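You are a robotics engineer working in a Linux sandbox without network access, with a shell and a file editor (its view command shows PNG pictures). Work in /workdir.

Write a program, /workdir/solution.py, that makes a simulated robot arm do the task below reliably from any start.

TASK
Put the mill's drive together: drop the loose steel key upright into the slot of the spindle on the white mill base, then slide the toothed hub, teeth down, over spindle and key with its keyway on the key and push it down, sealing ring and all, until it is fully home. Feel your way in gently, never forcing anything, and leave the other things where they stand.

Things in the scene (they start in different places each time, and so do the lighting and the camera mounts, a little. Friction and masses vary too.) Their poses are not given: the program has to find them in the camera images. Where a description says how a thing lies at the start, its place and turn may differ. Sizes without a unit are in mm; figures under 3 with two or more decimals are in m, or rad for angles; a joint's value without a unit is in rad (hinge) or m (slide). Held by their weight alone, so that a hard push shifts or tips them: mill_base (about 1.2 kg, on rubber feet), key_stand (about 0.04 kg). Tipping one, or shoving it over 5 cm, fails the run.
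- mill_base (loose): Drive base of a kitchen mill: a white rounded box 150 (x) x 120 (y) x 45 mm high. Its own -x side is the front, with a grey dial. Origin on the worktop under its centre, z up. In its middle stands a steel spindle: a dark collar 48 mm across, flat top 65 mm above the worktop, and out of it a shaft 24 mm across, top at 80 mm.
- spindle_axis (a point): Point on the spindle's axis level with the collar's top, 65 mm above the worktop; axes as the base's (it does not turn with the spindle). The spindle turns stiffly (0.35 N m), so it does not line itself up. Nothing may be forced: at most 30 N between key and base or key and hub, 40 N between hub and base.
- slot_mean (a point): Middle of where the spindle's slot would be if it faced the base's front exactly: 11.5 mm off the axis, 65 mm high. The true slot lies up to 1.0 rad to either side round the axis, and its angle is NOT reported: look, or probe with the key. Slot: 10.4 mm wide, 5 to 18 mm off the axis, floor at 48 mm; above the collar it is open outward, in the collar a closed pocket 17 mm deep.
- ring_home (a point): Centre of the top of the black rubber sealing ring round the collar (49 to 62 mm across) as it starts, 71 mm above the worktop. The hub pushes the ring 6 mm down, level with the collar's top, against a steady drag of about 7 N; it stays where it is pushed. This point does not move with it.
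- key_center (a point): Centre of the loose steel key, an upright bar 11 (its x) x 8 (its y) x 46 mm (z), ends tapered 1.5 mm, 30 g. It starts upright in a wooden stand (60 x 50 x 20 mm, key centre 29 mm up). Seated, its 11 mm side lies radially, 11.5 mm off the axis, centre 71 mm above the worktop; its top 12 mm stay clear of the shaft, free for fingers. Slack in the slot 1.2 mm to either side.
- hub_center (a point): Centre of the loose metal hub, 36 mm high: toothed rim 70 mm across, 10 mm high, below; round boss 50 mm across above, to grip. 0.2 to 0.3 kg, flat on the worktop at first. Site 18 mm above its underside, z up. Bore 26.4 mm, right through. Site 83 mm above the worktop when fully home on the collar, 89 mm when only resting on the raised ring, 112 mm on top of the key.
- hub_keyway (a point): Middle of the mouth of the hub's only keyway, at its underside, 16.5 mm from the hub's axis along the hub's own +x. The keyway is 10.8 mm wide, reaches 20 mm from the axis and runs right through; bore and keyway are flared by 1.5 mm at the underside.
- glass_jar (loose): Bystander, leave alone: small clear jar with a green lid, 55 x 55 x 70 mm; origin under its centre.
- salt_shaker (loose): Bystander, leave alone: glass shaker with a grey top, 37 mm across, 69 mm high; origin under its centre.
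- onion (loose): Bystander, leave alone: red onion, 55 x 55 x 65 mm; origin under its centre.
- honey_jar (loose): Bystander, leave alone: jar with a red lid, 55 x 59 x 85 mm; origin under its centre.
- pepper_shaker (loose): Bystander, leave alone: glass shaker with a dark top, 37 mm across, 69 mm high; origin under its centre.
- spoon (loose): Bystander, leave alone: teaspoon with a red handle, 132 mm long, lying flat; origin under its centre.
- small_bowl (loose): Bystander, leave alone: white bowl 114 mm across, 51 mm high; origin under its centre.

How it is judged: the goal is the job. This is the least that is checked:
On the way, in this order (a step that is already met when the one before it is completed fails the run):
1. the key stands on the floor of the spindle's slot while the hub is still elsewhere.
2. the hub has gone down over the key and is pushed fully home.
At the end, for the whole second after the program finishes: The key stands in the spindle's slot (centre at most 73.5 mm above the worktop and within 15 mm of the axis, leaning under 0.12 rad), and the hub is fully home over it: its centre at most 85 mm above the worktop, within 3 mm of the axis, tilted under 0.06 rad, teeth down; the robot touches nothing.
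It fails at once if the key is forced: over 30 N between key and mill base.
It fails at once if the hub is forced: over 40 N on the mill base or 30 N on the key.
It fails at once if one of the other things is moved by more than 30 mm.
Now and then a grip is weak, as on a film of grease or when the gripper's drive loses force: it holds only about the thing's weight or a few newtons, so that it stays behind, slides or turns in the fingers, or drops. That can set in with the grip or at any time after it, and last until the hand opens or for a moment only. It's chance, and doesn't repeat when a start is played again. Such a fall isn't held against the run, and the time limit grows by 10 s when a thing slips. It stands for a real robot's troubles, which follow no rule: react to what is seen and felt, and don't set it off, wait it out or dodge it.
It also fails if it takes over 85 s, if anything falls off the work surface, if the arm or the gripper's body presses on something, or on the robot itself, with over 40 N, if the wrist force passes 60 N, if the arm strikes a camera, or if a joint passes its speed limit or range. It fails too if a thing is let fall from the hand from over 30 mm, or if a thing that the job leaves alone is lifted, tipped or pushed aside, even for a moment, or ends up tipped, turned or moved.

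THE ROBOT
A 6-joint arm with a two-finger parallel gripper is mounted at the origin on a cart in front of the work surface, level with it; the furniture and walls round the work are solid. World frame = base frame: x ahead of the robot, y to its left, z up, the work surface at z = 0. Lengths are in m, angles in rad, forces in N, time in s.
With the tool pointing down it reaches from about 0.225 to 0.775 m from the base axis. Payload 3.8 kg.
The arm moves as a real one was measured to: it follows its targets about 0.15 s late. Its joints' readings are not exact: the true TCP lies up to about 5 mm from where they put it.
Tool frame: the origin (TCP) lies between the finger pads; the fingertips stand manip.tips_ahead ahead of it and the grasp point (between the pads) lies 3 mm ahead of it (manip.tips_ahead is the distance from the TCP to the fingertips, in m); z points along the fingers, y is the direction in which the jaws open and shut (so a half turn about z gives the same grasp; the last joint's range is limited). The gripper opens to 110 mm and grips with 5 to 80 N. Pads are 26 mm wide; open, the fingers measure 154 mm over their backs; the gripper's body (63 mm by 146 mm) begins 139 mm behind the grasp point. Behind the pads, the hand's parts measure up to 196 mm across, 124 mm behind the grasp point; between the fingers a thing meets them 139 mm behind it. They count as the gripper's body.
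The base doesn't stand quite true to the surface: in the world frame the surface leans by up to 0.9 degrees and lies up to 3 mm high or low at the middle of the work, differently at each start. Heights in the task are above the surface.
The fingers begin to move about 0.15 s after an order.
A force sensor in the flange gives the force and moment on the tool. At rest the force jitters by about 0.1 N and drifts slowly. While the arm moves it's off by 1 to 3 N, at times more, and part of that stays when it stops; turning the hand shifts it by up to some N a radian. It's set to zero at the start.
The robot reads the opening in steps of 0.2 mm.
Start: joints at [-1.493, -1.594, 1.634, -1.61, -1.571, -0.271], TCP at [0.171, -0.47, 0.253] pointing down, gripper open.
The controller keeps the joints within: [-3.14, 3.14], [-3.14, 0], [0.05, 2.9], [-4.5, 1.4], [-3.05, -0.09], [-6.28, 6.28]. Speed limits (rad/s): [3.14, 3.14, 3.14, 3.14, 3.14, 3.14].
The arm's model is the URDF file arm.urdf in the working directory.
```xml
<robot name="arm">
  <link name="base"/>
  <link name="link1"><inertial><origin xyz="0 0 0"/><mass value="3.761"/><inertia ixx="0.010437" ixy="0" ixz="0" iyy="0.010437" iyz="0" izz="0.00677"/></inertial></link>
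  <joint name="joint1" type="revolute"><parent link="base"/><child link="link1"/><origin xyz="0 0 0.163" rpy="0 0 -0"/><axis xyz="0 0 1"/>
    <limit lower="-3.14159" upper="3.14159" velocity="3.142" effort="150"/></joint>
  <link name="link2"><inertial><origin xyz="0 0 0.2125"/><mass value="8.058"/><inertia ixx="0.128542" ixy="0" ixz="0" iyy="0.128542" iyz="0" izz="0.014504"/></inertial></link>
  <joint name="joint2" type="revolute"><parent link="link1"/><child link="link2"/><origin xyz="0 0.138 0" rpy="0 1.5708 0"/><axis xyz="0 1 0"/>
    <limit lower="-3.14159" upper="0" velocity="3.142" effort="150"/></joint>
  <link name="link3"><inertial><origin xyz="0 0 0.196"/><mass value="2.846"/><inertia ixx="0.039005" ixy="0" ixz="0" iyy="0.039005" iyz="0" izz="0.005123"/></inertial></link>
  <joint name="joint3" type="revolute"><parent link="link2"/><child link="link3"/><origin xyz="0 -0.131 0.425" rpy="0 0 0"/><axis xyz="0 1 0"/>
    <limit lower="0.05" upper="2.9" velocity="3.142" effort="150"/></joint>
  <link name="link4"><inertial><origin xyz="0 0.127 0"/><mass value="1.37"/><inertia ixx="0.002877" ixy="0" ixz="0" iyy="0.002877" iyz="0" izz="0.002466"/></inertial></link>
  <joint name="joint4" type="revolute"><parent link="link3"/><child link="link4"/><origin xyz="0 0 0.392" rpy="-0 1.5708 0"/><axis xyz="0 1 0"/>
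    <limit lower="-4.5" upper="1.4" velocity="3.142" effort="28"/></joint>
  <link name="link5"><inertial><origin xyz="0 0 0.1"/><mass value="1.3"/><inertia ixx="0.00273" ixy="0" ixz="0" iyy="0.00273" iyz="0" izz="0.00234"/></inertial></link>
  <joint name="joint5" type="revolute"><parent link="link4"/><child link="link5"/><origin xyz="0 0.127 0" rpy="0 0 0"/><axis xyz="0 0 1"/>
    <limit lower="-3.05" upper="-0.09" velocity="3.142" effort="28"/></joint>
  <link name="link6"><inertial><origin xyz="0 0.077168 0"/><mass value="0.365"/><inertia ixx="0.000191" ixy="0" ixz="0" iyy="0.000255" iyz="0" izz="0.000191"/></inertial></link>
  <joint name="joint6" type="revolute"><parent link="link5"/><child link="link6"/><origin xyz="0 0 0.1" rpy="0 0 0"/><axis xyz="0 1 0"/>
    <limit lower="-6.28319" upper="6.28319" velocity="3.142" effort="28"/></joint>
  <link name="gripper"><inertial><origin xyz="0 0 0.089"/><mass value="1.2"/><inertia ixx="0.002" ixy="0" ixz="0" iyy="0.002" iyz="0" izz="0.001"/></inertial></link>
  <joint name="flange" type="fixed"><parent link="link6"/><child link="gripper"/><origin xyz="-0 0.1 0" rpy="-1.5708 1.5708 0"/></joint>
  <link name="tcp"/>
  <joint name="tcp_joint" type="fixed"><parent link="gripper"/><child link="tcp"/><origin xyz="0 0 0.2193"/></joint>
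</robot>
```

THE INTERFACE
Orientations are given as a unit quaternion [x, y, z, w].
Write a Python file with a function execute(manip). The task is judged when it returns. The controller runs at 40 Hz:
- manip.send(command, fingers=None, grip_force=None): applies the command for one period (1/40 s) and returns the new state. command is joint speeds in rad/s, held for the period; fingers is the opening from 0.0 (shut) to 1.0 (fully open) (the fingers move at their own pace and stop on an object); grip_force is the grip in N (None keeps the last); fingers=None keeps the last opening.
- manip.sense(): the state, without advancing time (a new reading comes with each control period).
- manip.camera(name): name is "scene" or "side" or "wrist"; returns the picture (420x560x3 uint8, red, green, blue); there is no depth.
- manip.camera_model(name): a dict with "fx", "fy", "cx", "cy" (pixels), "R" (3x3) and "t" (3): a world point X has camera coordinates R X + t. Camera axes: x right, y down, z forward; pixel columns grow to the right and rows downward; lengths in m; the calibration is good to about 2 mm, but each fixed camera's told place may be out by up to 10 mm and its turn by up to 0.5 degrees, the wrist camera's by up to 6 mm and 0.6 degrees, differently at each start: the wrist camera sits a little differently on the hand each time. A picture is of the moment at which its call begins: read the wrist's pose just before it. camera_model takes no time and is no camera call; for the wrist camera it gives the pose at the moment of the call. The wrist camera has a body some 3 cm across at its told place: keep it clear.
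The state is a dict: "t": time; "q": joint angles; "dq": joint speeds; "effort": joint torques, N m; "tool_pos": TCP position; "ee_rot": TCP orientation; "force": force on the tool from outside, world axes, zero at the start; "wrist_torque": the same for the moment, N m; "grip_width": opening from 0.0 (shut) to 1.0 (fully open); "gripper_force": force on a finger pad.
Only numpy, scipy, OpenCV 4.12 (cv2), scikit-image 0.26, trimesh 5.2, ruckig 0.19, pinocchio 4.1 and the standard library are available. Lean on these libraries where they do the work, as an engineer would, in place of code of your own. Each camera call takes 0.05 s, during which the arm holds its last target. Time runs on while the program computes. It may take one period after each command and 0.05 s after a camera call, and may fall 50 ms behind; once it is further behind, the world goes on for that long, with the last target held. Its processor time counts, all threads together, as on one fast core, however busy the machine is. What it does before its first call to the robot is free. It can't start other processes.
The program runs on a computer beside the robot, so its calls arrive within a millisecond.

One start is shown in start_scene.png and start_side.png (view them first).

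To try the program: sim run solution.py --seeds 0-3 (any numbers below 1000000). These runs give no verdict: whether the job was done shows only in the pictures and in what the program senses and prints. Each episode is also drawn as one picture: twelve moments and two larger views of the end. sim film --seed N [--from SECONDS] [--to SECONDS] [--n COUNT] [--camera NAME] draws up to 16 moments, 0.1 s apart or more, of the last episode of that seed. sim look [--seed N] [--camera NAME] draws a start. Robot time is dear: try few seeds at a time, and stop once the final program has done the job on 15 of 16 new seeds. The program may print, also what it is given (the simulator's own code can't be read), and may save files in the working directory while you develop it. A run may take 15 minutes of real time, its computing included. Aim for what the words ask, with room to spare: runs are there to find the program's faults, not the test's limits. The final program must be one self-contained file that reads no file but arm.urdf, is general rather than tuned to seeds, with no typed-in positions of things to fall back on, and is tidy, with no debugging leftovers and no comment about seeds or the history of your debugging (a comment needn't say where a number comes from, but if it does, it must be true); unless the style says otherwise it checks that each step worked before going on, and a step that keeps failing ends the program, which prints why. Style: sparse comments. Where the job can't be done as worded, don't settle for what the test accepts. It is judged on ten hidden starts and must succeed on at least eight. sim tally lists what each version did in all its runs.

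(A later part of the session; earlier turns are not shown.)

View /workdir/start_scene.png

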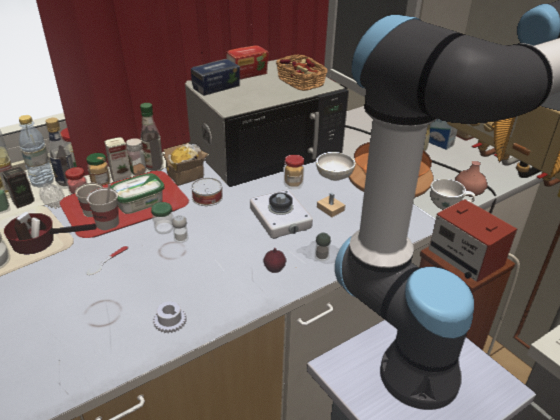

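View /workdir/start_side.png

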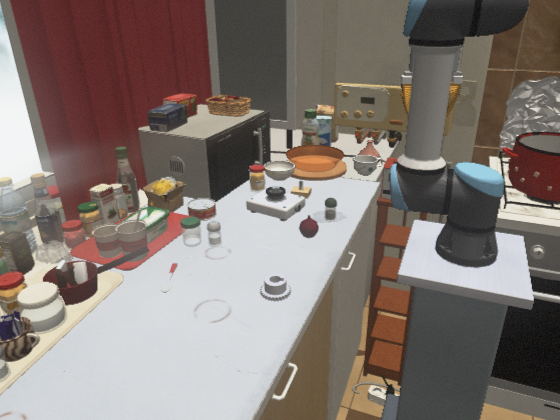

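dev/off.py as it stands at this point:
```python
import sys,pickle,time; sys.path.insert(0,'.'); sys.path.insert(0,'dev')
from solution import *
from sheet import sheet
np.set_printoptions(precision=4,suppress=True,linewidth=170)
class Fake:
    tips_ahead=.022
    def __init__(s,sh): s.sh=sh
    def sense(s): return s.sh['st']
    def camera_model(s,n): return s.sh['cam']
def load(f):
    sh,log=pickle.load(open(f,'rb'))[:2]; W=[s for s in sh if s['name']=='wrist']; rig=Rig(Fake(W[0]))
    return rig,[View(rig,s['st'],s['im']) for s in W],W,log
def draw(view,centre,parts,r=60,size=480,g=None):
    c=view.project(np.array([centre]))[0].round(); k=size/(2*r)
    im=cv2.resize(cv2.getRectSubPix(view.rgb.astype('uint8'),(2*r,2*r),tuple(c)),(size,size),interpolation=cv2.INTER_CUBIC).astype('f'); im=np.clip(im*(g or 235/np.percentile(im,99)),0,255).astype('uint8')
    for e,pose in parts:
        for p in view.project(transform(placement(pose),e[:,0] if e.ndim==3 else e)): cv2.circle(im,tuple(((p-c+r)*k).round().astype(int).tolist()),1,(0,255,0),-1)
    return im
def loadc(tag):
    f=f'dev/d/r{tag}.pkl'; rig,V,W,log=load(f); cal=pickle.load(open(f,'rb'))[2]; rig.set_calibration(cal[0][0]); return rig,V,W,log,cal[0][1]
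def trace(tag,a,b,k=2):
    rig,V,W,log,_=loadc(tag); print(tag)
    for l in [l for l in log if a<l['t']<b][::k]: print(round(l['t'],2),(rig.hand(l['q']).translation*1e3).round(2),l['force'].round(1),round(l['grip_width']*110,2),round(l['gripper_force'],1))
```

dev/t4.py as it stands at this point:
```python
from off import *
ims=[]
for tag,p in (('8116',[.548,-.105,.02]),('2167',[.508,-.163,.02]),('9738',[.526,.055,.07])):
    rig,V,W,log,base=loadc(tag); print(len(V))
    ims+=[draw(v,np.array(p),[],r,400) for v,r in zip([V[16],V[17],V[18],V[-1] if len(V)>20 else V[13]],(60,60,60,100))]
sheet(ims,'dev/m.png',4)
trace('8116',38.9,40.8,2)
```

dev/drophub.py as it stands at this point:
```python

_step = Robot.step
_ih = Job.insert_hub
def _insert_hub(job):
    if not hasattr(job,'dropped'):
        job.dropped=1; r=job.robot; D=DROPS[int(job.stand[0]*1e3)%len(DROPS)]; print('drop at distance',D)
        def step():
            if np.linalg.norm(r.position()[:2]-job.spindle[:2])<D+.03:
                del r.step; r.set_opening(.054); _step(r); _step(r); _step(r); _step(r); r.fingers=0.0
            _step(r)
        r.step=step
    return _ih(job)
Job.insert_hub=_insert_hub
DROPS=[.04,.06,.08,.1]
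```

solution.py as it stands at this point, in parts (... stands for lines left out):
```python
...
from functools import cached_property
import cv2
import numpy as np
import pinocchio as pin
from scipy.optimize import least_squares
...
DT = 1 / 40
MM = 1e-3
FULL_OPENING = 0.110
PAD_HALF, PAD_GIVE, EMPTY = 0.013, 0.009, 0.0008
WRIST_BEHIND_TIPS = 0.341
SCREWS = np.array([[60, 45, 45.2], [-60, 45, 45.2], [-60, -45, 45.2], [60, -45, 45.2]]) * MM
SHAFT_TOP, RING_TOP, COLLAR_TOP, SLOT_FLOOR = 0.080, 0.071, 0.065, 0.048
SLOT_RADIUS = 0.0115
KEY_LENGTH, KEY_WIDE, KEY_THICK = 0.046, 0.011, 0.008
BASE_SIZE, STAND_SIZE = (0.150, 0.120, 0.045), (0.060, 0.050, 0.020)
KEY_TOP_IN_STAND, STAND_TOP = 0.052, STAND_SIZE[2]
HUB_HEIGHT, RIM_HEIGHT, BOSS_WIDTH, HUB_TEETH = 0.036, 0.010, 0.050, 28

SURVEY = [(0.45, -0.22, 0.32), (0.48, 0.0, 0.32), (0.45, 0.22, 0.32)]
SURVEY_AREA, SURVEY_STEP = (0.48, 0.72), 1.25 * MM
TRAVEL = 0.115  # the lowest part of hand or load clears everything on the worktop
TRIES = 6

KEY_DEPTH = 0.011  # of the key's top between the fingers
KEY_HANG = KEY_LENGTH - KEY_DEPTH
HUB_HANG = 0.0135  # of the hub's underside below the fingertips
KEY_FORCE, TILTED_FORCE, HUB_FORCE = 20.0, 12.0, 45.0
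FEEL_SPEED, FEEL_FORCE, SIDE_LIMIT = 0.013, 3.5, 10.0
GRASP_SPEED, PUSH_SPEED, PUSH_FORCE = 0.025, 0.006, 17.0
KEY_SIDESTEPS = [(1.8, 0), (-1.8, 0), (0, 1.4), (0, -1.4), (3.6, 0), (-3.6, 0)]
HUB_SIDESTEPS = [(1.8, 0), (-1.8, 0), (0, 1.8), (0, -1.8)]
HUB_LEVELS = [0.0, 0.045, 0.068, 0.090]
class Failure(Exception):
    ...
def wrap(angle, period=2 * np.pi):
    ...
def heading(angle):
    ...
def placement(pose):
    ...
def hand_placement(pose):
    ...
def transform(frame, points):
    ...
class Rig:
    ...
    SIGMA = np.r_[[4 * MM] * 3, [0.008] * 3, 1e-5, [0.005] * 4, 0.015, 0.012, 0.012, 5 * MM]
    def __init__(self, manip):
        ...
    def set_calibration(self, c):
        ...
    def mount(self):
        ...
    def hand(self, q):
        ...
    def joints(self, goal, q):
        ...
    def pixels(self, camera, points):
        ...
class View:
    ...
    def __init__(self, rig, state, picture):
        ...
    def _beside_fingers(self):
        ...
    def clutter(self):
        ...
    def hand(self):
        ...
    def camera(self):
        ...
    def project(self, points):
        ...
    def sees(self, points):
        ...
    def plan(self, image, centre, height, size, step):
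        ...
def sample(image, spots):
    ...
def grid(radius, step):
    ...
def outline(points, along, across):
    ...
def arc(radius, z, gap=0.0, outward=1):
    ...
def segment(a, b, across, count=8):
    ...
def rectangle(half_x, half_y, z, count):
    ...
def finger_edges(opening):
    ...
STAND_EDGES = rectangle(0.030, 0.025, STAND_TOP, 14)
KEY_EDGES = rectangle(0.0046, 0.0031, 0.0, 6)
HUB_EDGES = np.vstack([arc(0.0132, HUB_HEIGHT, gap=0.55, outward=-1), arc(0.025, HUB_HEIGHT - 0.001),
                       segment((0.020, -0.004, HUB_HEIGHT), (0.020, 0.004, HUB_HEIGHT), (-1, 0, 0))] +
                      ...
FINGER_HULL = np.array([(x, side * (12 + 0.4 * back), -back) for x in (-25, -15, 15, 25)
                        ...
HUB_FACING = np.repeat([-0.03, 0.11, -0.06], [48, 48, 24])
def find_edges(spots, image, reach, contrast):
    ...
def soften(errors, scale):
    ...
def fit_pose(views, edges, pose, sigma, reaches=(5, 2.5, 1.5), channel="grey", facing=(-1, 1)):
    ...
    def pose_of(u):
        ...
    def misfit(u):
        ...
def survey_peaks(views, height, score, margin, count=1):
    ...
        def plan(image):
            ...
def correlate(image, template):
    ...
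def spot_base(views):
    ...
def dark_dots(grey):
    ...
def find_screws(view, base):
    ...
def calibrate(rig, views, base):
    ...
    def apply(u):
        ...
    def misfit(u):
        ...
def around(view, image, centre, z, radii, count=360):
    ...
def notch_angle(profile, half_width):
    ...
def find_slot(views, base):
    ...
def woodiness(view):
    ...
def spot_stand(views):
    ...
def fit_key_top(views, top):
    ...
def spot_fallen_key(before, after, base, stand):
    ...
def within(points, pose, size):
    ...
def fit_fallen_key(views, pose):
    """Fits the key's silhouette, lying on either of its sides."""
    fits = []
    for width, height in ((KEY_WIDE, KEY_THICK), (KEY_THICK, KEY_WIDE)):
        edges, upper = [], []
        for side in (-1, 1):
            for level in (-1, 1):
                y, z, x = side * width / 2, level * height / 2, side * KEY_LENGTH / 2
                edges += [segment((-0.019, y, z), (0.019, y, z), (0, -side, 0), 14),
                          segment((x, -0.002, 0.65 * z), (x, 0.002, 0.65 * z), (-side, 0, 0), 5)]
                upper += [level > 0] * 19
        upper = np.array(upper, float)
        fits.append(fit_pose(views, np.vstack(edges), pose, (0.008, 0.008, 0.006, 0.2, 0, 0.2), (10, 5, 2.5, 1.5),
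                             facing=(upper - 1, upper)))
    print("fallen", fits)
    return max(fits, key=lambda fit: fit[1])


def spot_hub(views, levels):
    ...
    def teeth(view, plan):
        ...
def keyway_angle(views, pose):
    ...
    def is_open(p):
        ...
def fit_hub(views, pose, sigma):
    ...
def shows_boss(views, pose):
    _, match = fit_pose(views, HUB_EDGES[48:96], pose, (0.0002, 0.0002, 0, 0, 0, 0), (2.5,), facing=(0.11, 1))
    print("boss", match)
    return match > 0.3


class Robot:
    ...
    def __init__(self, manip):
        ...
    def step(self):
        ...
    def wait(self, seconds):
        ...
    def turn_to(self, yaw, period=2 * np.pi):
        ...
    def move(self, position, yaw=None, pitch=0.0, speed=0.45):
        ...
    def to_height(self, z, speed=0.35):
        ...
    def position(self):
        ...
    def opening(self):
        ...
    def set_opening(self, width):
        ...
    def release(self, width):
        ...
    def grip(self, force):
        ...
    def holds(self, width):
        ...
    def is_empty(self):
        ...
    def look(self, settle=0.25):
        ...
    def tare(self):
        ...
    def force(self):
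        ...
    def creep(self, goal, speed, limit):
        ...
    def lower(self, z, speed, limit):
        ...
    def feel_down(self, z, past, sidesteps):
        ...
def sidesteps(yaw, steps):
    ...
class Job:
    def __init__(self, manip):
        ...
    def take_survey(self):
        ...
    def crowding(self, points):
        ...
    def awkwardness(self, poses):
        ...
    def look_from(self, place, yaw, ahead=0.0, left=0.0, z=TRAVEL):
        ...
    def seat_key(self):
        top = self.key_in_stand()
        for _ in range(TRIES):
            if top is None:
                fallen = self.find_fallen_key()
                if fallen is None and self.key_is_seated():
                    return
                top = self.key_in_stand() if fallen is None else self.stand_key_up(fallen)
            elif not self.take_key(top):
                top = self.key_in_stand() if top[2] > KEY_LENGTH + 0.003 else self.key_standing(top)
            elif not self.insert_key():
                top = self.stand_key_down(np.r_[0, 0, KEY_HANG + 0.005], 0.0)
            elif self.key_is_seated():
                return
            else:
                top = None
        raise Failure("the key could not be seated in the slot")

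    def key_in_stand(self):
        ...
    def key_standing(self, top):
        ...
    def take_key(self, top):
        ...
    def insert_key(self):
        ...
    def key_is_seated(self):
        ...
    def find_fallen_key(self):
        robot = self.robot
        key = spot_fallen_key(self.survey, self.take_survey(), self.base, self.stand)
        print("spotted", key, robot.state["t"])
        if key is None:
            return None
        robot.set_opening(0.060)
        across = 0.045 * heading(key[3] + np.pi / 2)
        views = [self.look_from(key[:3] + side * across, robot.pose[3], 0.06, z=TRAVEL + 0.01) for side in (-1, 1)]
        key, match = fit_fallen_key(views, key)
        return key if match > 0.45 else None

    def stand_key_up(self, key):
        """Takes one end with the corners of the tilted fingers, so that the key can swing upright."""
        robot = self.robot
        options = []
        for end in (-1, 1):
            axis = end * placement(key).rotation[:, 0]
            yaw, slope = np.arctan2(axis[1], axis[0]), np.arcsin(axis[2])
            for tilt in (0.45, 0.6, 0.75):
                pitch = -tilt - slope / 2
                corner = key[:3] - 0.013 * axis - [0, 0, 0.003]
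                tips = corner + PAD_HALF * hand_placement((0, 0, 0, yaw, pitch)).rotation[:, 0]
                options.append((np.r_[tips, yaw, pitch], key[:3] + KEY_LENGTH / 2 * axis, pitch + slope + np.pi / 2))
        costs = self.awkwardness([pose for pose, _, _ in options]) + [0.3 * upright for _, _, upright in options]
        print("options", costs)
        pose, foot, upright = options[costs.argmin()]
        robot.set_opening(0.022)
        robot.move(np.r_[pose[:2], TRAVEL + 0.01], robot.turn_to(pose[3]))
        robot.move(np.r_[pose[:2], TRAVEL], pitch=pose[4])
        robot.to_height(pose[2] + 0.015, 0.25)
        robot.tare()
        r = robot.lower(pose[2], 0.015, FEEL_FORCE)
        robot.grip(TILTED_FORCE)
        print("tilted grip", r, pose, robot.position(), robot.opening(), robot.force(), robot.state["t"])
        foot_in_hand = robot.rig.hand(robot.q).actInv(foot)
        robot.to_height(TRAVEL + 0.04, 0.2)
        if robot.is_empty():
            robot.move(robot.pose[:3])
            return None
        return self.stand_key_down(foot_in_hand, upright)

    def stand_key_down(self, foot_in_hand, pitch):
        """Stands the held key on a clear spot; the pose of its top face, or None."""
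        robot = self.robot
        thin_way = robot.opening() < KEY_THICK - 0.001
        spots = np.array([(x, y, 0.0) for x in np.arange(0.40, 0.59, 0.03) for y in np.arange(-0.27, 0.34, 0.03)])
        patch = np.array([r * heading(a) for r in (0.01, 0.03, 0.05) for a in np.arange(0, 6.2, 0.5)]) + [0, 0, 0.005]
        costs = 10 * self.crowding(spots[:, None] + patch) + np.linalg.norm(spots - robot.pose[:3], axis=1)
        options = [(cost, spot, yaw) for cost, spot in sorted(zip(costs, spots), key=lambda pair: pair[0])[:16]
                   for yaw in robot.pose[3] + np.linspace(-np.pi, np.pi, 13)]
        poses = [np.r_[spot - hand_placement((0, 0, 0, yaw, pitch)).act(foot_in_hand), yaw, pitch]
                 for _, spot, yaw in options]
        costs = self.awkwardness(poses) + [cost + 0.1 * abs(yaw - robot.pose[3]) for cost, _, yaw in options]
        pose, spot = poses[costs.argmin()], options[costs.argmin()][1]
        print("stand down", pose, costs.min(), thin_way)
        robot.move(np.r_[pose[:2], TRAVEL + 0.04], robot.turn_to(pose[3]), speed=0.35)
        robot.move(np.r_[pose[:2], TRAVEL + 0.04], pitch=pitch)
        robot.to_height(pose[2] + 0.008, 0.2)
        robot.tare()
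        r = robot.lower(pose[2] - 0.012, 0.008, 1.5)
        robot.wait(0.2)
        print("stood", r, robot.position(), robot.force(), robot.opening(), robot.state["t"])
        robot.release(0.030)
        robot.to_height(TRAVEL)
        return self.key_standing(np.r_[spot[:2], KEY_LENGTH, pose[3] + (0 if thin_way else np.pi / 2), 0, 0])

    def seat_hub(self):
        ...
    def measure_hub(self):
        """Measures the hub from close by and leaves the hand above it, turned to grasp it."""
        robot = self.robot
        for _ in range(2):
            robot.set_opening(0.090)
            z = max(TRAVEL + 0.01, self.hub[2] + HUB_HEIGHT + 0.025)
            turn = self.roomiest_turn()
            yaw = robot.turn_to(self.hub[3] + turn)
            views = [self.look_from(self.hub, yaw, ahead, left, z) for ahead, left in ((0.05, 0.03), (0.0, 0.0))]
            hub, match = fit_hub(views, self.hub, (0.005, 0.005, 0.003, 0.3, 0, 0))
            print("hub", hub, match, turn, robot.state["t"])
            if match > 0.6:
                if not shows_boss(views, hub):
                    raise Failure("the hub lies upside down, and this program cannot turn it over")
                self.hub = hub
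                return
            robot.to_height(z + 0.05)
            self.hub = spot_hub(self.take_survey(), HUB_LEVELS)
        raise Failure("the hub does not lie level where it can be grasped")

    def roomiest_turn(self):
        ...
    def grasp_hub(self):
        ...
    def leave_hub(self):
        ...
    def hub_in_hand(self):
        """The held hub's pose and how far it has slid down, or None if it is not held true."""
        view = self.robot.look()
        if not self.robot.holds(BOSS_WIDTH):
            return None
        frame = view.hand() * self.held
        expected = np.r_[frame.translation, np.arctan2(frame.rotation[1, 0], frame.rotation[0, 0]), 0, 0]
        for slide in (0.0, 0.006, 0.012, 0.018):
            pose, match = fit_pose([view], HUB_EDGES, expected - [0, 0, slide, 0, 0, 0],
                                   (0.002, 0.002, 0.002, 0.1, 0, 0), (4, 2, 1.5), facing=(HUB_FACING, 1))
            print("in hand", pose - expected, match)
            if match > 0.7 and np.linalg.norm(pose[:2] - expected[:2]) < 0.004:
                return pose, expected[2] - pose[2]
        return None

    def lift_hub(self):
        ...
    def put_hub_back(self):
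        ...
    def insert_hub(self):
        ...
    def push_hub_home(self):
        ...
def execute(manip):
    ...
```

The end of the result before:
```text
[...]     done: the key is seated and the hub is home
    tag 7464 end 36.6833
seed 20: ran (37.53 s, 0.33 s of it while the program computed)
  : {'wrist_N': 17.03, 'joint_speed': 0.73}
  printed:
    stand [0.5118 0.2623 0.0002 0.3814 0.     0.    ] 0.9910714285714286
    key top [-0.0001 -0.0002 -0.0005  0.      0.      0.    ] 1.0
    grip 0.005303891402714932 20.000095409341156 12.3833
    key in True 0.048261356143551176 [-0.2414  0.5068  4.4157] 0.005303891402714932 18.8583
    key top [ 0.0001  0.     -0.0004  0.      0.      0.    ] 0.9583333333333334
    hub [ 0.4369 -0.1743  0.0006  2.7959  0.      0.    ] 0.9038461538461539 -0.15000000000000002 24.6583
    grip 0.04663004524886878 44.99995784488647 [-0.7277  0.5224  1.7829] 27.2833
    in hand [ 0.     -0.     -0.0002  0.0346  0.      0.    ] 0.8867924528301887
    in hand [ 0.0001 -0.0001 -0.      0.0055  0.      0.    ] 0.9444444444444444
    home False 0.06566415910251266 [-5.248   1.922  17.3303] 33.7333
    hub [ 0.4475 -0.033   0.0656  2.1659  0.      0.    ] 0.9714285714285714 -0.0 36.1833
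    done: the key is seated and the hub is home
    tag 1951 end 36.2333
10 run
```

```bash
cd /workdir; grep -E "^    (boss|hub 0|spindle|cal)|^seed .*ran" dev/o1.txt | cut -c1-150; cat > dev/t4.py <<'E'
from off import *
rig,V,W,log,base=loadc('1951'); h=np.array([0.4369,-0.1743,0.0006,2.7959,0,0])
ims=[draw(V[i],h[:3]+[0,0,.03],[(HUB_EDGES,h)] if i>1 else [],55,400) for i in (0,1,10,11)]+[draw(V[i],V[i].hand().translation+[0,0,.02],[],65,400) for i in (12,13)]+[draw(V[i],base[:3]+[0,0,.09],[],60,400) for i in (5,15)]
sheet(ims,'dev/m.png',4)
trace('8299',26.8,28.4,3); trace('5698',11.5,14,3)
E
python3 dev/t4.py
```

View /workdir/dev/m.png

```text
seed 11: ran (36.03 s, 0.21 s of it while the program computed)
    cal 0.04107022319670506 [-0.44 -1.16 -0.66  0.48 -0.96 -0.61 -0.    0.62  0.24  0.94 -0.11  1.3   0.58  0.51  0.84 -0.46  0.16  0.13 -0.21] [2, 4,
    hub 0.025 [ 0.433 -0.132  0.   ] 0.2982456140350877
    hub 0.024 [ 0.434 -0.164  0.   ] 1.0
    spindle [0.5132 0.096  0.     2.9649 0.     0.    ] [np.float64(2.98), np.float64(2.953), np.float64(2.962)]
    boss 0.75
    boss 0.875
seed 12: ran (37.03 s, 0.16 s of it while the program computed)
    cal 0.028542010631028347 [-0.29  0.05  1.18  0.44  0.6  -0.    0.    0.2   0.32  0.97  0.16  0.97  0.75  1.05 -0.06 -0.56 -0.26 -0.07 -0.17] [4, 4
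    hub 0.058 [0.498 0.315 0.   ] 1.0
    spindle [ 0.5083 -0.0235  0.      3.8746  0.      0.    ] [np.float64(3.868), np.float64(3.869), np.float64(3.886)]
    boss 0.6875
    boss 0.8125
seed 13: ran (51.08 s, 0.38 s of it while the program computed)
    cal 0.026124843757450833 [-0.81 -0.67  0.81 -0.53 -0.61 -0.09 -0.   -0.2   0.53  0.89  0.23  0.92 -0.25 -0.46  0.03 -0.55 -0.46  0.75 -0.3 ] [4, 4
    hub 0.05 [0.491 0.318 0.   ] 1.0
    spindle [ 0.4876 -0.0316  0.      2.272   0.      0.    ] [np.float64(2.284), np.float64(2.265), np.float64(2.267)]
    boss 0.75
    hub 0.05 [0.481 0.334 0.   ] 1.0
    boss 0.6875
    boss 0.875
seed 14: ran (36.38 s, 0.17 s of it while the program computed)
    cal 0.026980165528456723 [-0.7  -0.92  0.26  0.1   0.47  0.08  0.   -0.07  0.29  1.07  0.19  1.03  0.45  0.76  0.02 -0.65  0.06  0.02 -0.35] [2, 4
    hub 0.052 [ 0.529 -0.145  0.   ] 0.35
    hub 0.033 [ 0.529 -0.147  0.   ] 1.0
    spindle [0.614  0.0299 0.     3.5726 0.     0.    ] [np.float64(3.567), np.float64(3.562), np.float64(3.589)]
    boss 0.75
    boss 0.5625
seed 15: ran (38.48 s, 0.16 s of it while the program computed)
    cal 0.053344211504651184 [ 0.97  0.08  1.04  1.45  0.47 -0.22  0.    0.56  0.22  0.82 -0.23  1.32 -0.56  0.44  0.9  -0.64 -0.02 -0.68 -0.49] [4, 4
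    hub 0.04 [ 0.409 -0.192  0.   ] 1.0
    spindle [ 0.587  -0.0308  0.      2.4196  0.      0.    ] [np.float64(2.443), np.float64(2.412), np.float64(2.404)]
    boss 0.6875
    boss 0.9375
seed 16: ran (37.98 s, 0.15 s of it while the program computed)
    cal 0.02709950464734945 [ 0.15 -0.98  0.72  0.78 -0.42 -0.22  0.    0.48 -0.09  1.24  0.11  1.04  0.68 -0.16 -0.45 -0.74  0.19 -0.06 -0.43] [2, 4,
    hub 0.053 [0.536 0.273 0.   ] 0.9821428571428571
    spindle [0.5991 0.0116 0.     2.401  0.     0.    ] [np.float64(2.426), np.float64(2.385), np.float64(2.391)]
    boss 0.75
    boss 0.8125
seed 17: ran (37.18 s, 0.16 s of it while the program computed)
    cal 0.034188041613703035 [ 0.08  0.43  1.33  0.33 -0.4  -0.87 -0.    0.41  0.09  1.11  0.18  1.08 -0.91  0.31  0.03 -0.56 -0.6   0.26 -0.26] [2, 3
    hub 0.047 [ 0.457 -0.219  0.   ] 1.0
    spindle [0.6162 0.0036 0.     3.2984 0.     0.    ] [np.float64(3.296), np.float64(3.284), np.float64(3.314)]
    boss 0.6875
    boss 0.8125
seed 18: ran (37.54 s, 0.19 s of it while the program computed)
    cal 0.02660794042111192 [-0.53 -1.31  0.88  0.27  0.1  -0.65  0.    0.26  0.38  0.89  0.01  1.14  0.06  1.24 -0.15 -0.47  0.23  0.14 -0.16] [4, 4,
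    hub 0.055 [ 0.428 -0.271  0.   ] 1.0
    spindle [0.5683 0.0324 0.     3.3168 0.     0.    ] [np.float64(3.318), np.float64(3.306), np.float64(3.326)]
    boss 0.75
    boss 0.875
seed 19: ran (37.98 s, 0.21 s of it while the program computed)
    cal 0.041997285570388954 [ 0.33 -0.88  0.04 -0.68  0.37 -1.06  0.    0.19  0.55  0.7   0.04  1.21 -0.32  0.89  0.32 -0.36 -0.3  -0.18 -0.34] [4, 4
    hub 0.056 [ 0.531 -0.228  0.   ] 0.9824561403508771
    spindle [ 0.5542 -0.052   0.      2.8569  0.      0.    ] [np.float64(2.867), np.float64(2.844), np.float64(2.86)]
    boss 0.75
    boss 1.0
seed 20: ran (37.53 s, 0.33 s of it while the program computed)
    cal 0.025965704282953084 [-0.4  -0.14  0.65  0.94  0.4   0.26  0.   -0.    0.49  0.91  0.23  1.06  0.77  0.96 -0.09 -0.44  0.01  0.18 -0.25] [4, 3
    hub 0.048 [ 0.439 -0.172  0.   ] 0.8070175438596491
    spindle [ 0.4473 -0.0335  0.      2.1716  0.      0.    ] [np.float64(2.168), np.float64(2.166), np.float64(2.182)]
    boss 0.6875
    boss 0.8125
8299
26.82 [490.2  318.    14.65] [ 1.9 -3.2  1.3] 46.63 45.0
26.89 [490.2  318.02  14.66] [ 1.5 -3.1  1.4] 46.63 45.0
26.97 [490.19 318.    14.64] [ 1.8 -2.8  1.1] 46.63 45.0
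27.04 [489.98 317.92  14.9 ] [ 2.  -3.2 -3.3] 46.63 45.0
27.12 [489.82 317.82  17.01] [ 2.5 -2.7 -3.4] 46.63 45.0
27.19 [489.79 317.82  22.09] [ 2.1 -2.3 -3.7] 46.63 45.0
27.27 [489.87 317.81  30.15] [ 2.7 -3.2 -4.1] 46.63 45.0
27.34 [489.96 317.85  40.78] [ 3.  -2.5 -3. ] 46.63 45.0
27.42 [490.05 317.94  53.35] [ 2.6 -3.1 -2.4] 46.63 45.0
27.49 [490.17 317.97  67.07] [ 2.7 -3.3 -3. ] 46.63 45.0
27.57 [490.25 318.    81.07] [ 2.1 -3.7 -2.6] 46.63 45.0
27.64 [490.33 318.07  94.44] [ 2.3 -3.3 -2.6] 46.63 45.0
27.72 [490.35 318.06 106.31] [ 2.6 -3.  -2.6] 46.63 45.0
27.79 [490.36 318.06 115.92] [ 2.1 -3.2 -2.1] 46.19 26.7
27.87 [490.37 318.06 122.68] [ 1.8 -3.3 -1.2] 46.19 22.9
27.94 [490.31 318.04 126.24] [ 2.5 -2.8 -2. ] 43.54 22.5
28.02 [490.32 318.02 127.73] [ 2.4 -2.9  0.2] 10.17 0.0
28.09 [490.25 318.03 128.26] [ 2.6 -2.9 -0.1] 1.99 0.0
28.22 [490.25 318.01 128.49] [ 2.5 -3.   0. ] 0.44 0.0
28.29 [490.22 317.99 128.47] [ 2.2 -3.   0.2] 0.44 0.0
28.37 [490.2  317.97 128.46] [ 2.5 -2.9  0. ] 17.46 0.0
5698
11.51 [464.43 239.77  41.32] [-0.8  2.9  0.7] 5.3 20.0
11.58 [464.4  239.78  41.35] [-0.9  3.2 -0.1] 5.3 20.0
11.66 [464.28 239.75  42.15] [-0.9  3.  -0.9] 5.3 20.0
11.73 [464.19 239.75  45.17] [-0.5  3.  -1.3] 5.3 20.0
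11.81 [464.18 239.76  50.99] [-0.3  3.  -0.7] 5.3 20.0
11.88 [464.27 239.73  59.53] [-1.   2.9 -1.1] 5.3 20.0
11.96 [464.37 239.78  70.36] [-1.4  3.  -0.4] 5.3 20.0
12.03 [464.5  239.8   82.84] [-1.2  3.9  0.1] 5.3 20.0
12.11 [464.6  239.84  96.09] [-0.8  3.3  0.4] 5.3 20.0
12.18 [464.7  239.84 109.35] [-1.   3.7 -0.5] 5.3 20.0
12.26 [464.73 239.85 121.69] [-0.8  2.9  0.2] 5.3 20.0
12.33 [464.73 239.88 132.36] [-0.9  2.7  0.2] 5.3 20.0
12.41 [464.69 239.86 140.65] [-0.8  3.6  0.8] 5.3 20.0
12.48 [464.68 239.84 146.06] [-1.3  3.3  0.6] 5.3 20.0
12.56 [464.8  239.05 148.58] [-1.5  4.   0.1] 5.3 20.0
12.63 [465.68 235.2  149.48] [-1.4  4.5 -0.2] 5.3 20.0
12.71 [467.93 226.78 149.82] [-1.3  4.5 -1. ] 5.3 20.0
12.78 [471.4  213.77 149.87] [-0.9  4.8 -0.6] 5.3 20.0
12.86 [475.97 197.07 149.95] [-1.4  4.4  0. ] 5.3 20.0
12.93 [481.17 178.03 150.02] [-1.8  2.9  0.3] 5.3 20.0
13.01 [486.44 158.17 149.99] [-1.5  2.5  0.4] 4.64 15.9
13.08 [491.43 139.25 149.99] [-2.   1.8  0.2] 6.85 2.8
13.16 [495.65 122.88 149.94] [-1.5  1.7  0.1] 4.86 9.9
13.23 [498.81 110.43 149.95] [-1.7  1.8  0.1] 2.21 20.0
13.31 [500.66 103.   149.91] [-0.4  2.   0.2] 2.21 20.0
13.38 [501.53  99.78 149.09] [-1.   2.3  0.1] 2.21 20.0
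13.46 [501.82  98.62 146.27] [-1.1  3.2  0.4] 2.21 20.0
13.53 [501.93  98.22 141.65] [-1.4  2.6  0.6] 2.21 20.0
13.61 [501.89  98.1  136.14] [-1.8  3.  -0.2] 2.21 20.0
13.68 [501.79  98.03 131.38] [-1.4  2.9 -0.8] 2.21 20.0
13.76 [501.77  98.01 128.66] [-1.3  3.  -0.3] 2.21 20.0
13.83 [501.75  98.02 127.53] [-1.6  2.9 -0.2] 2.21 20.0
13.91 [501.83  98.03 127.17] [-0.9  2.9 -0. ] 2.21 20.0
13.98 [501.83  98.03 127.03] [-1.2  2.9 -0.2] 2.21 20.0
```

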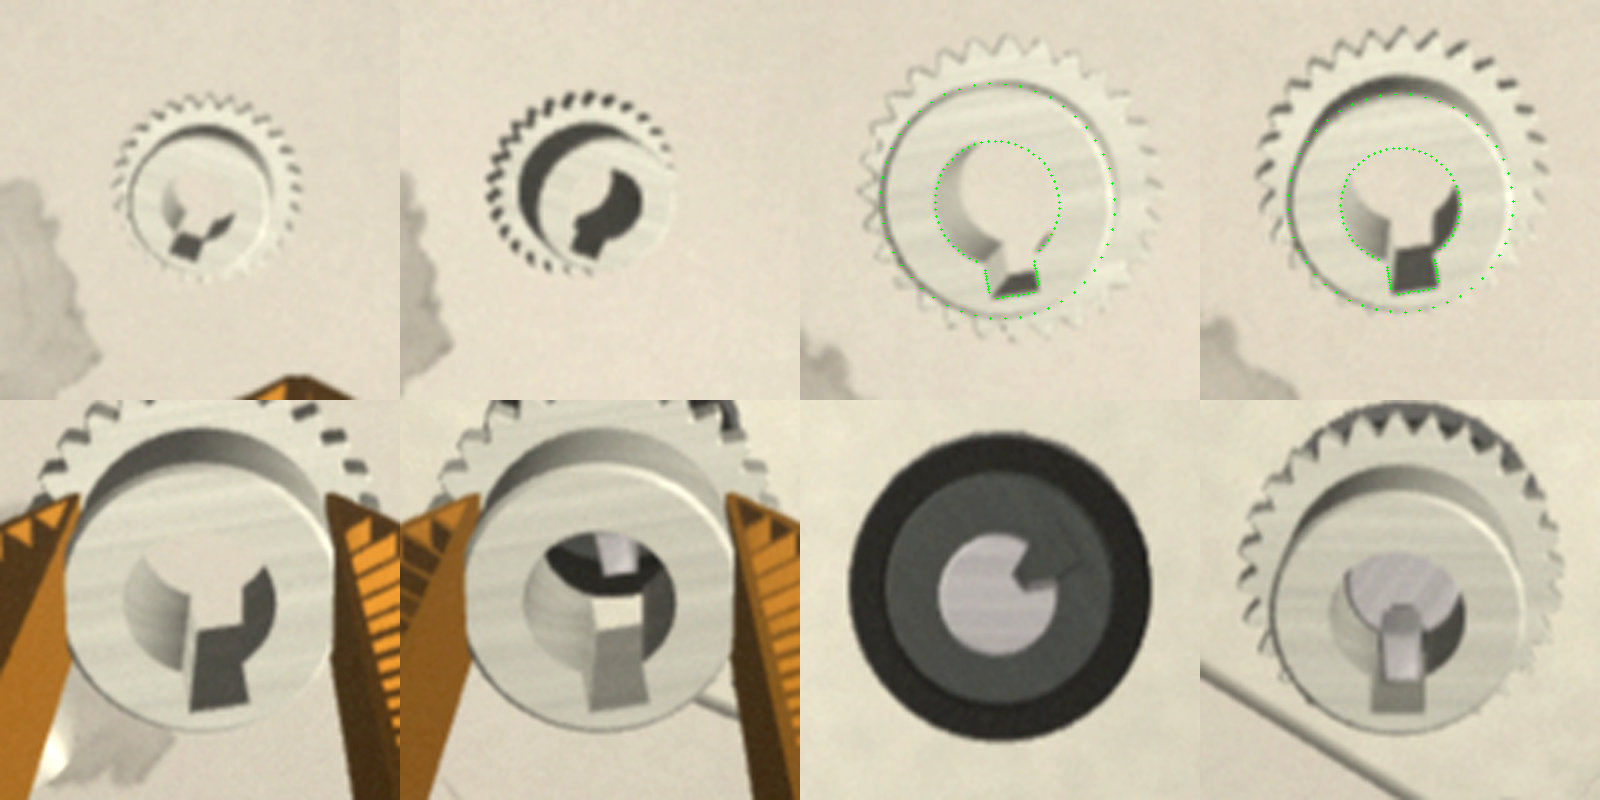

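```bash
cd /workdir; python3 - <<'E'
s=open('solution.py').read()
def rep(a,b,n=1):
    global s
    assert s.count(a)>=1,a
    s=s.replace(a,b)
rep("KEY_DEPTH = 0.011","KEY_DEPTH = 0.012")
rep('''            if match > 0.6:
                if not shows''','''            if match > 0.55:
                if not shows''')
rep("if match > 0.7 and np.linalg","if match > 0.6 and np.linalg")
rep("    return match > 0.3\n","    return match > 0.2\n")
rep('''    """Fits the key's silhouette, lying on either of its sides."""''','''    """Fits the key's silhouette, lying on either side: pose, match and width across."""''')
rep('''        fits.append(fit_pose(views, np.vstack(edges), pose, (0.008, 0.008, 0.006, 0.2, 0, 0.2), (10, 5, 2.5, 1.5),
                             facing=(upper - 1, upper)))''','''        fits.append((*fit_pose(views, np.vstack(edges), pose, (0.008, 0.008, 0.006, 0.2, 0, 0.2), (10, 5, 2.5, 1.5),
                               facing=(upper - 1, upper)), width))''')
rep("self.stand_key_up(fallen)","self.stand_key_up(*fallen)")
rep('''        key, match = fit_fallen_key(views, key)
        return key if match''','''        key, match, width = fit_fallen_key(views, key)
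        return (key, width) if match''')
rep("def stand_key_up(self, key):","def stand_key_up(self, key, width):")
rep("self.stand_key_down(foot_in_hand, upright)","self.stand_key_down(foot_in_hand, upright, width)")
rep("def stand_key_down(self, foot_in_hand, pitch):","def stand_key_down(self, foot_in_hand, pitch, width):")
rep("KEY_HANG + 0.005], 0.0)","KEY_HANG + 0.005], 0.0, KEY_THICK)")
rep("        thin_way = robot.opening() < KEY_THICK - 0.001\n","")
rep(", costs.min(), thin_way)",", costs.min(), width)")
rep("(0 if thin_way else","(0 if width == KEY_THICK else")
open('solution.py','w').write(s)
E
cat > dev/t8.py <<'E'
from off import *
for tag in ('8116','2167','9738'):
    rig,V,W,log,base=loadc(tag)
    for i in (1,17): print(tag,i,[(p-V[i].project(transform(placement(base),SCREWS))[n]).round(2) for n,p in find_screws(V[i],base)])
E
python3 dev/t8.py
cat > dev/dropkey.py <<'E'

_step = Robot.step
_ik = Job.insert_key
def _insert_key(job):
    if not hasattr(job,'dropped'):
        job.dropped=1; r=job.robot; D=DROPS[int(job.stand[0]*1e4)%len(DROPS)]; print('drop at distance',D)
        def step():
            if np.linalg.norm(r.position()[:2]-job.spindle[:2])<D+.03:
                del r.step; r.set_opening(.012); [_step(r) for _ in range(4)]; r.fingers=0.0
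            _step(r)
        r.step=step
    return _ik(job)
Job.insert_key=_insert_key
DROPS=[.06,.09,.12,.16,.2]
E
cat > dev/offs.py <<'E'

_fd = Robot.feel_down
_n=[0]
def _feel(r,z,past,steps):
    k=_n[0]; _n[0]+=1; odd=int(r.pose[0]*1e4)%2
    a=r.pose[3]+[0,np.pi][odd]+[0.2,1.2][k>0]
    r.move(r.pose[:3]+.0034*heading(a)); print('offset',.0034*heading(a),r.pose[3]); r.tare()
    return _fd(r,z,past,steps)
Robot.feel_down=_feel
E
F='^    (cal|stand \[np|spindle|boss|hub 0)|drawn'
cat solution.py dev/dropkey.py dev/wrap.py > dev/run.py; sim run dev/run.py --seeds 21-24 | grep -vE "$F" | sed 's/peaks (forces.*limit)//' | cut -c1-230
cat solution.py dev/offs.py dev/wrap.py > dev/run.py; sim run dev/run.py --seeds 25-26 | grep -vE "$F" | sed 's/peaks (forces.*limit)//' | cut -c1-200
```

```text
8116 1 [array([-0.09, -0.08]), array([-0.13, -0.02]), array([-0.04, -0.06]), array([-0.07, -0.04])]
8116 17 [array([-0.18, -0.17]), array([-0.28, -0.1 ]), array([-0.33,  0.07]), array([-0.13, -0.03])]
2167 1 [array([-0.03,  0.06]), array([-0.08,  0.05]), array([-0.1 ,  0.09]), array([-0.06,  0.05])]
2167 17 [array([-0.04,  0.03]), array([-0.07, -0.  ]), array([-0.21,  0.  ]), array([-0.09,  0.04])]
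9738 1 [array([0.02, 0.01]), array([-0.03, -0.02]), array([-0.  ,  0.04]), array([-0.02, -0.02])]
9738 17 [array([0.03, 0.09]), array([0.01, 0.01]), array([0.01, 0.04])]
seed 21: ran (64.77 s, 0.27 s of it while the program computed)
  : {'wrist_N': 16.5, 'joint_speed': 0.72}
  printed:
    stand [0.4744 0.3707 0.0007 2.9557 0.     0.    ] 1.0
    key top [-0.0001  0.0001 -0.0015  0.      0.      0.    ] 1.0
    grip 0.005524886877828055 20.000016724225134 12.5
    drop at distance 0.16
    key top [-0.0028 -0.0061  0.0003  0.      0.      0.    ] 0.2708333333333333
    spotted [0.5492 0.0726 0.005  1.997  0.     0.    ] 21.825
    fallen [(array([ 0.5475,  0.0707, -0.003 ,  1.986 ,  0.    , -0.0187]), np.float64(0.5), 0.011), (array([ 0.5479,  0.071 ,  0.0055,  1.9847,  0.    , -0.0219]), np.float64(1.0), 0.008)]
    options [0.4703 0.3154 0.2704 1.1912 1.5033 2.0352]
    tilted grip True [ 0.5465  0.0741  0.0115 -1.1569 -0.739 ] [0.5465 0.0741 0.0115] 0.005524886877828055 [0.2137 0.0141 0.5364] 29.05
    stand down [0.5224 0.1145 0.0265 5.1263 0.8098] 0.16381277643474926 0.008
    stood False [0.5225 0.1146 0.0281] [-0.0675  0.0496  2.1434] 0.005524886877828055 34.875
    key top [ 0.0012 -0.0022 -0.0026  0.      0.      0.    ] 1.0
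    grip 0.005524886877828055 19.99998590676114 40.575
    key in True 0.048274946510533184 [-0.0859 -0.29    3.8893] 0.005524886877828055 46.6
    key top [-0.     0.    -0.001  0.     0.     0.   ] 1.0
    hub [ 0.4313 -0.203  -0.0005  3.3335  0.      0.    ] 1.0 -1.1102230246251565e-16 51.325
    grip 0.04663004524886878 45.000007535199984 [-0.7678  0.6385  2.1532] 53.95
    in hand [0.0002 0.     0.0008 0.0095 0.     0.    ] 1.0
    in hand [ 0.0002 -0.0002  0.0008  0.0038  0.      0.    ] 1.0
    home False 0.06475854909715666 [-6.2743  1.4664 17.7806] 60.9
    hub [ 0.5858 -0.0178  0.0655  2.3337  0.      0.    ] 1.0 -0.0 63.35
    done: the key is seated and the hub is home
    tag 5191 end 63.4
seed 22: ran (69.89 s, 0.37 s of it while the program computed)
  : {'wrist_N': 2.48, 'joint_speed': 0.72}
  printed:
    stand [0.4466 0.3923 0.0002 0.4122 0.     0.    ] 1.0
    key top [-0.0001 -0.     -0.0008  0.      0.      0.    ] 1.0
    grip 0.005524886877828055 20.00003821682185 13.3833
    drop at distance 0.09
    key top [-0.0032 -0.0062  0.0003  0.      0.      0.    ] 0.2916666666666667
    spotted [ 0.5034 -0.0609  0.005   1.1149  0.      0.    ] 23.2083
    fallen [(array([ 0.5028, -0.0595,  0.0124,  0.7577,  0.    ,  0.0255]), np.float64(0.11842105263157894), 0.011), (array([ 0.507 , -0.0562,  0.0049,  0.5634,  0.    , -0.0095]), np.float64(0.15789473684210525), 0.008)]
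    key top [-0.0017  0.0012  0.0001  0.      0.      0.    ] 0.22916666666666666
    stand [0.4466 0.3923 0.0003 0.4127 0.     0.    ] 1.0
    key top [-0.0006 -0.0045 -0.0006  0.      0.      0.    ] 0.375
    spotted [ 0.5035 -0.0611  0.005   1.2087  0.      0.    ] 33.1583
    fallen [(array([ 0.5029, -0.0604,  0.0071,  0.6322,  0.    ,  0.0072]), np.float64(0.09210526315789473), 0.011), (array([ 0.5035, -0.0603,  0.0106,  0.5712,  0.    ,  0.1665]), np.float64(0.15789473684210525), 0.008)]
    key top [-0.0016  0.0011  0.0002  0.      0.      0.    ] 0.25
    stand [0.4466 0.3923 0.0002 0.4125 0.     0.    ] 1.0
    key top [-0.0007 -0.0044 -0.0005  0.      0.      0.    ] 0.3541666666666667
    spotted [ 0.5034 -0.0612  0.005   1.1336  0.      0.    ] 42.7583
    fallen [(array([ 0.5025, -0.0592,  0.0123,  0.806 ,  0.    , -0.0092]), np.float64(0.09210526315789473), 0.011), (array([ 0.5036, -0.0594,  0.0122,  0.6083,  0.    ,  0.0753]), np.float64(0.14473684210526316), 0.008)]
    key top [-0.0017  0.0012 -0.0001  0.      0.      0.    ] 0.22916666666666666
    stand [0.4466 0.3923 0.0001 0.4124 0.     0.    ] 1.0
    key top [-0.0007 -0.0045 -0.0007  0.      0.      0.    ] 0.375
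    spotted [ 0.5035 -0.0611  0.005   1.1987  0.      0.    ] 52.3333
    fallen [(array([ 0.4995, -0.062 ,  0.0123,  0.8366,  0.    , -0.0889]), np.float64(0.10526315789473684), 0.011), (array([ 0.5026, -0.0604,  0.0133,  0.5961,  0.    , -0.1223]), np.float64(0.14473684210526316), 0.008)]
    key top [-0.0016  0.0011  0.0002  0.      0.      0.    ] 0.22916666666666666
    stand [0.4466 0.3923 0.0002 0.4125 0.     0.    ] 1.0
    key top [-0.0007 -0.0045 -0.0005  0.      0.      0.    ] 0.3541666666666667
    spotted [ 0.5036 -0.0611  0.005   1.2087  0.      0.    ] 61.9333
    fallen [(array([ 0.5029, -0.0594,  0.0125,  0.766 ,  0.    ,  0.0106]), np.float64(0.13157894736842105), 0.011), (array([ 0.5058, -0.0573,  0.016 ,  0.748 ,  0.    ,  0.0486]), np.float64(0.10526315789473684), 0.008)]
    key top [-0.0016  0.0011  0.0002  0.      0.      0.    ] 0.22916666666666666
    stand [0.4466 0.3923 0.0002 0.4122 0.     0.    ] 1.0
    key top [-0.0007 -0.0045 -0.0006  0.      0.      0.    ] 0.3958333333333333
    stopped: the key could not be seated in the slot
    tag 1308 end 68.5083
seed 23: stopped at 85.00 s: out of time (85.0 s, 0.16 s of it while the program computed)
  : {'wrist_N': 11.69, 'joint_speed': 0.8}
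  printed:
    stand [ 0.5508 -0.1899 -0.0004  0.0842  0.      0.    ] 1.0
    key top [-0.0002  0.0003 -0.0005  0.      0.      0.    ] 1.0
    grip 0.005524886877828055 20.00013756332919 11.8583
    drop at distance 0.16
    key top [ 0.0047 -0.0049 -0.0004  0.      0.      0.    ] 0.2916666666666667
    spotted [0.4956 0.0419 0.005  1.6995 0.     0.    ] 20.1333
    fallen [(array([ 0.4938,  0.0394, -0.0033,  1.6918,  0.    , -0.0185]), np.float64(0.5394736842105263), 0.011), (array([ 0.4944,  0.0396,  0.0047,  1.6916,  0.    , -0.0421]), np.float64(1.0), 0.008)]
    options [1.4014 1.8509 2.2729 0.425  0.5173 0.7196]
    tilted grip True [ 0.4946  0.0382  0.0071  1.6916 -0.471 ] [0.4946 0.0382 0.0071] 0.005745882352941177 [-0.1998 -0.1552  0.5121] 27.0083
    stand down [ 0.5797 -0.0876  0.0243  1.6916  1.1418] 0.21853786800898542 0.008
    stood False [ 0.5797 -0.0876  0.0263] [-0.658   0.0843  1.7153] 0.005745882352941177 33.0333
    key top [-0.0007  0.0007 -0.0013  0.      0.      0.    ] 0.9375
    grip 0.005524886877828055 20.000035010743886 39.2333
    key in True 0.04859664311092074 [-0.493  -0.0696  5.424 ] 0.005524886877828055 45.5833
    key top [-0.      0.     -0.0007  0.      0.      0.    ] 1.0
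    hub [0.5153 0.3837 0.0014 3.0741 0.     0.    ] 0.8979591836734694 -0.9 50.2083
    grip 0.04663004524886878 44.99954743540002 [-0.1038  0.1969  1.0942] 52.8333
    in hand [-0.0018  0.0028 -0.0058  0.0236  0.      0.    ] 0.9074074074074074
    hub [0.5154 0.3838 0.0012 3.0747 0.     0.    ] 0.8979591836734694 -0.9 59.2583
    grip 0.04663004524886878 44.996381391720206 [-0.2388 -0.3457  0.7863] 61.8833
    in hand [-0.0018  0.0028 -0.0057  0.0239  0.      0.    ] 0.9074074074074074
    hub [0.5155 0.3838 0.0012 3.0749 0.     0.    ] 0.8877551020408163 -0.9 68.3083
    grip 0.045304072398190044 43.488582101341535 [-0.4801 -0.1351  1.1582] 71.0333
    in hand [-0.0018  0.0029 -0.0057  0.0248  0.      0.    ] 0.9074074074074074
    hub [0.5152 0.3837 0.0012 3.0735 0.     0.    ] 0.8979591836734694 -0.9 77.4583
    grip 0.045304072398190044 44.998634420342114 [-0.1837 -0.1103  0.9459] 80.0833
    in hand [-0.0018  0.0028 -0.0057  0.0246  0.      0.    ] 0.9074074074074074
seed 24: ran (53.43 s, 0.26 s of it while the program computed)
  : {'wrist_N': 2.31, 'joint_speed': 0.73}
  printed:
    stand [ 0.3823 -0.1934  0.0001  2.876   0.      0.    ] 1.0
    key top [ 0.      0.0001 -0.0011  0.      0.      0.    ] 1.0
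    grip 0.005524886877828055 20.000054163392633 11.8
    drop at distance 0.16
    key top [0.0043 0.0056 0.     0.     0.     0.    ] 0.2708333333333333
    spotted None 19.9
    key top [ 0.0046  0.0054 -0.0005  0.      0.      0.    ] 0.2916666666666667
    stand [ 0.3823 -0.1942 -0.0002  2.8588  0.      0.    ] 1.0
    key top [-0.0034 -0.0006 -0.0002  0.      0.      0.    ] 0.16666666666666666
    spotted None 26.9
    key top [ 0.0047  0.0054 -0.0005  0.      0.      0.    ] 0.2916666666666667
    stand [ 0.3823 -0.1942 -0.      2.8579  0.      0.    ] 1.0
    key top [-0.0029  0.0012 -0.      0.      0.      0.    ] 0.125
    spotted None 33.9
    key top [ 0.0046  0.0055 -0.0003  0.      0.      0.    ] 0.3125
    stand [ 0.3823 -0.1942  0.0001  2.8578  0.      0.    ] 1.0
    key top [-0.0038 -0.0018 -0.0003  0.      0.      0.    ] 0.1875
    spotted None 40.9
    key top [ 0.0047  0.0054 -0.0005  0.      0.      0.    ] 0.2916666666666667
    stand [ 0.3823 -0.1942 -0.      2.8585  0.      0.    ] 1.0
    key top [-0.0036 -0.0015  0.0001  0.      0.      0.    ] 0.14583333333333334
    spotted None 47.9
    key top [ 0.0047  0.0054 -0.0005  0.      0.      0.    ] 0.3125
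    stand [ 0.3823 -0.1942 -0.      2.8579  0.      0.    ] 1.0
    key top [-0.0034 -0.0004 -0.0004  0.      0.      0.    ] 0.10416666666666667
    stopped: the key could not be seated in the slot
    tag 8037 end 52.025
4 run
seed 25: ran (44.0 s, 0.17 s of it while the program computed)
  : {'wrist_N': 18.84, 'joint_speed': 0.72}
  printed:
    stand [ 0.4698 -0.2676 -0.0001  0.1698  0.      0.    ] 1.0
    key top [-0.0002  0.0002 -0.0009  0.      0.      0.    ] 0.8958333333333334
    grip 0.005524886877828055 20.000082892365754 11.975
    offset [-0.0025 -0.0023  0.    ] 0.5327634427425156
    blocked [ 0.4625 -0.0821  0.099 ] [0.1863 0.2624 4.265 ]
    blocked [ 0.4609 -0.083   0.0992] [-0.1143 -0.0257  4.2355]
    key in True 0.04819937217484965 [0.3614 0.0818 8.1448] 0.005524886877828055 20.1
    key top [-0.0004 -0.0009 -0.0008  0.      0.      0.    ] 1.0
    hub [0.4837 0.2866 0.0005 3.7296 0.     0.    ] 0.9903846153846154 -1.1102230246251565e-16 25.625
    grip 0.04663004524886878 45.00007742608432 [-0.5932  0.0105  1.4681] 28.25
    in hand [0.0001 0.0001 0.0003 0.0004 0.     0.    ] 1.0
    in hand [0.0002 0.0001 0.0004 0.0002 0.     0.    ] 1.0
    offset [ 0.0006 -0.0034  0.    ] 3.6755234636690437
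    blocked [ 0.4753 -0.0777  0.0937] [-1.5162  0.7714  6.48  ]
    blocked [ 0.4738 -0.0786  0.0938] [-1.1507  0.2461  7.2207]
    blocked [ 0.4768 -0.0767  0.0937] [-0.8914  0.5722  4.3427]
    blocked [ 0.4759 -0.0788  0.0939] [-3.9418  3.2772  7.0806]
    blocked [ 0.4754 -0.0785  0.0939] [-2.0109  1.4085  5.9783]
    blocked [ 0.475  -0.0783  0.0938] [-1.6492  0.539   7.3179]
    home False 0.06536766251927455 [-5.1372  6.5544 17.7427] 40.2
    hub [ 0.4746 -0.0753  0.0653  3.6792  0.      0.    ] 1.0 -0.0 42.65
    done: the key is seated and the hub is home
    tag 1936 end 42.7
seed 26: ran (40.8 s, 0.2 s of it while the program computed)
  : {'wrist_N': 16.66, 'joint_speed': 0.85}
  printed:
    stand [0.4142 0.3215 0.0005 2.9527 0.     0.    ] 1.0
    key top [-0.0002  0.0001 -0.001   0.      0.      0.    ] 1.0
    grip 0.005524886877828055 20.000062733888626 12.75
    offset [0.0019 0.0028 0.    ] 0.7731704917170132
    blocked [ 0.5704 -0.0918  0.1181] [-0.2046 -0.3278  4.5455]
    key in True 0.05258109471144973 [-0.8094 -0.6843  3.8029] 0.0019889592760180996 20.775
    key top [-0.0006  0.0008 -0.0029  0.      0.      0.    ] 1.0
    hub [ 0.3996 -0.2679 -0.0006  2.9266  0.      0.    ] 1.0 -1.1102230246251565e-16 25.5
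    grip 0.045304072398190044 45.00029366152262 [-0.4891  0.6802  1.3009] 28.125
    in hand [ 0.0003 -0.0001  0.001   0.0017  0.      0.    ] 1.0
    in hand [0.0002 0.0002 0.001  0.002  0.     0.    ] 1.0
    offset [-0.0014  0.0031  0.    ] 3.921703530577936
    blocked [ 0.5756 -0.0835  0.0927] [-0.5237  0.7159  5.0228]
    blocked [ 0.5746 -0.085   0.0916] [ 2.416  -1.456   3.6023]
    home False 0.0644556528798725 [-3.6729 -0.1625 18.0265] 37.0
    hub [ 0.5756 -0.0857  0.0649  3.916   0.      0.    ] 1.0 -0.0 39.45
    done: the key is seated and the hub is home
    tag 6728 end 39.5
2 run
```

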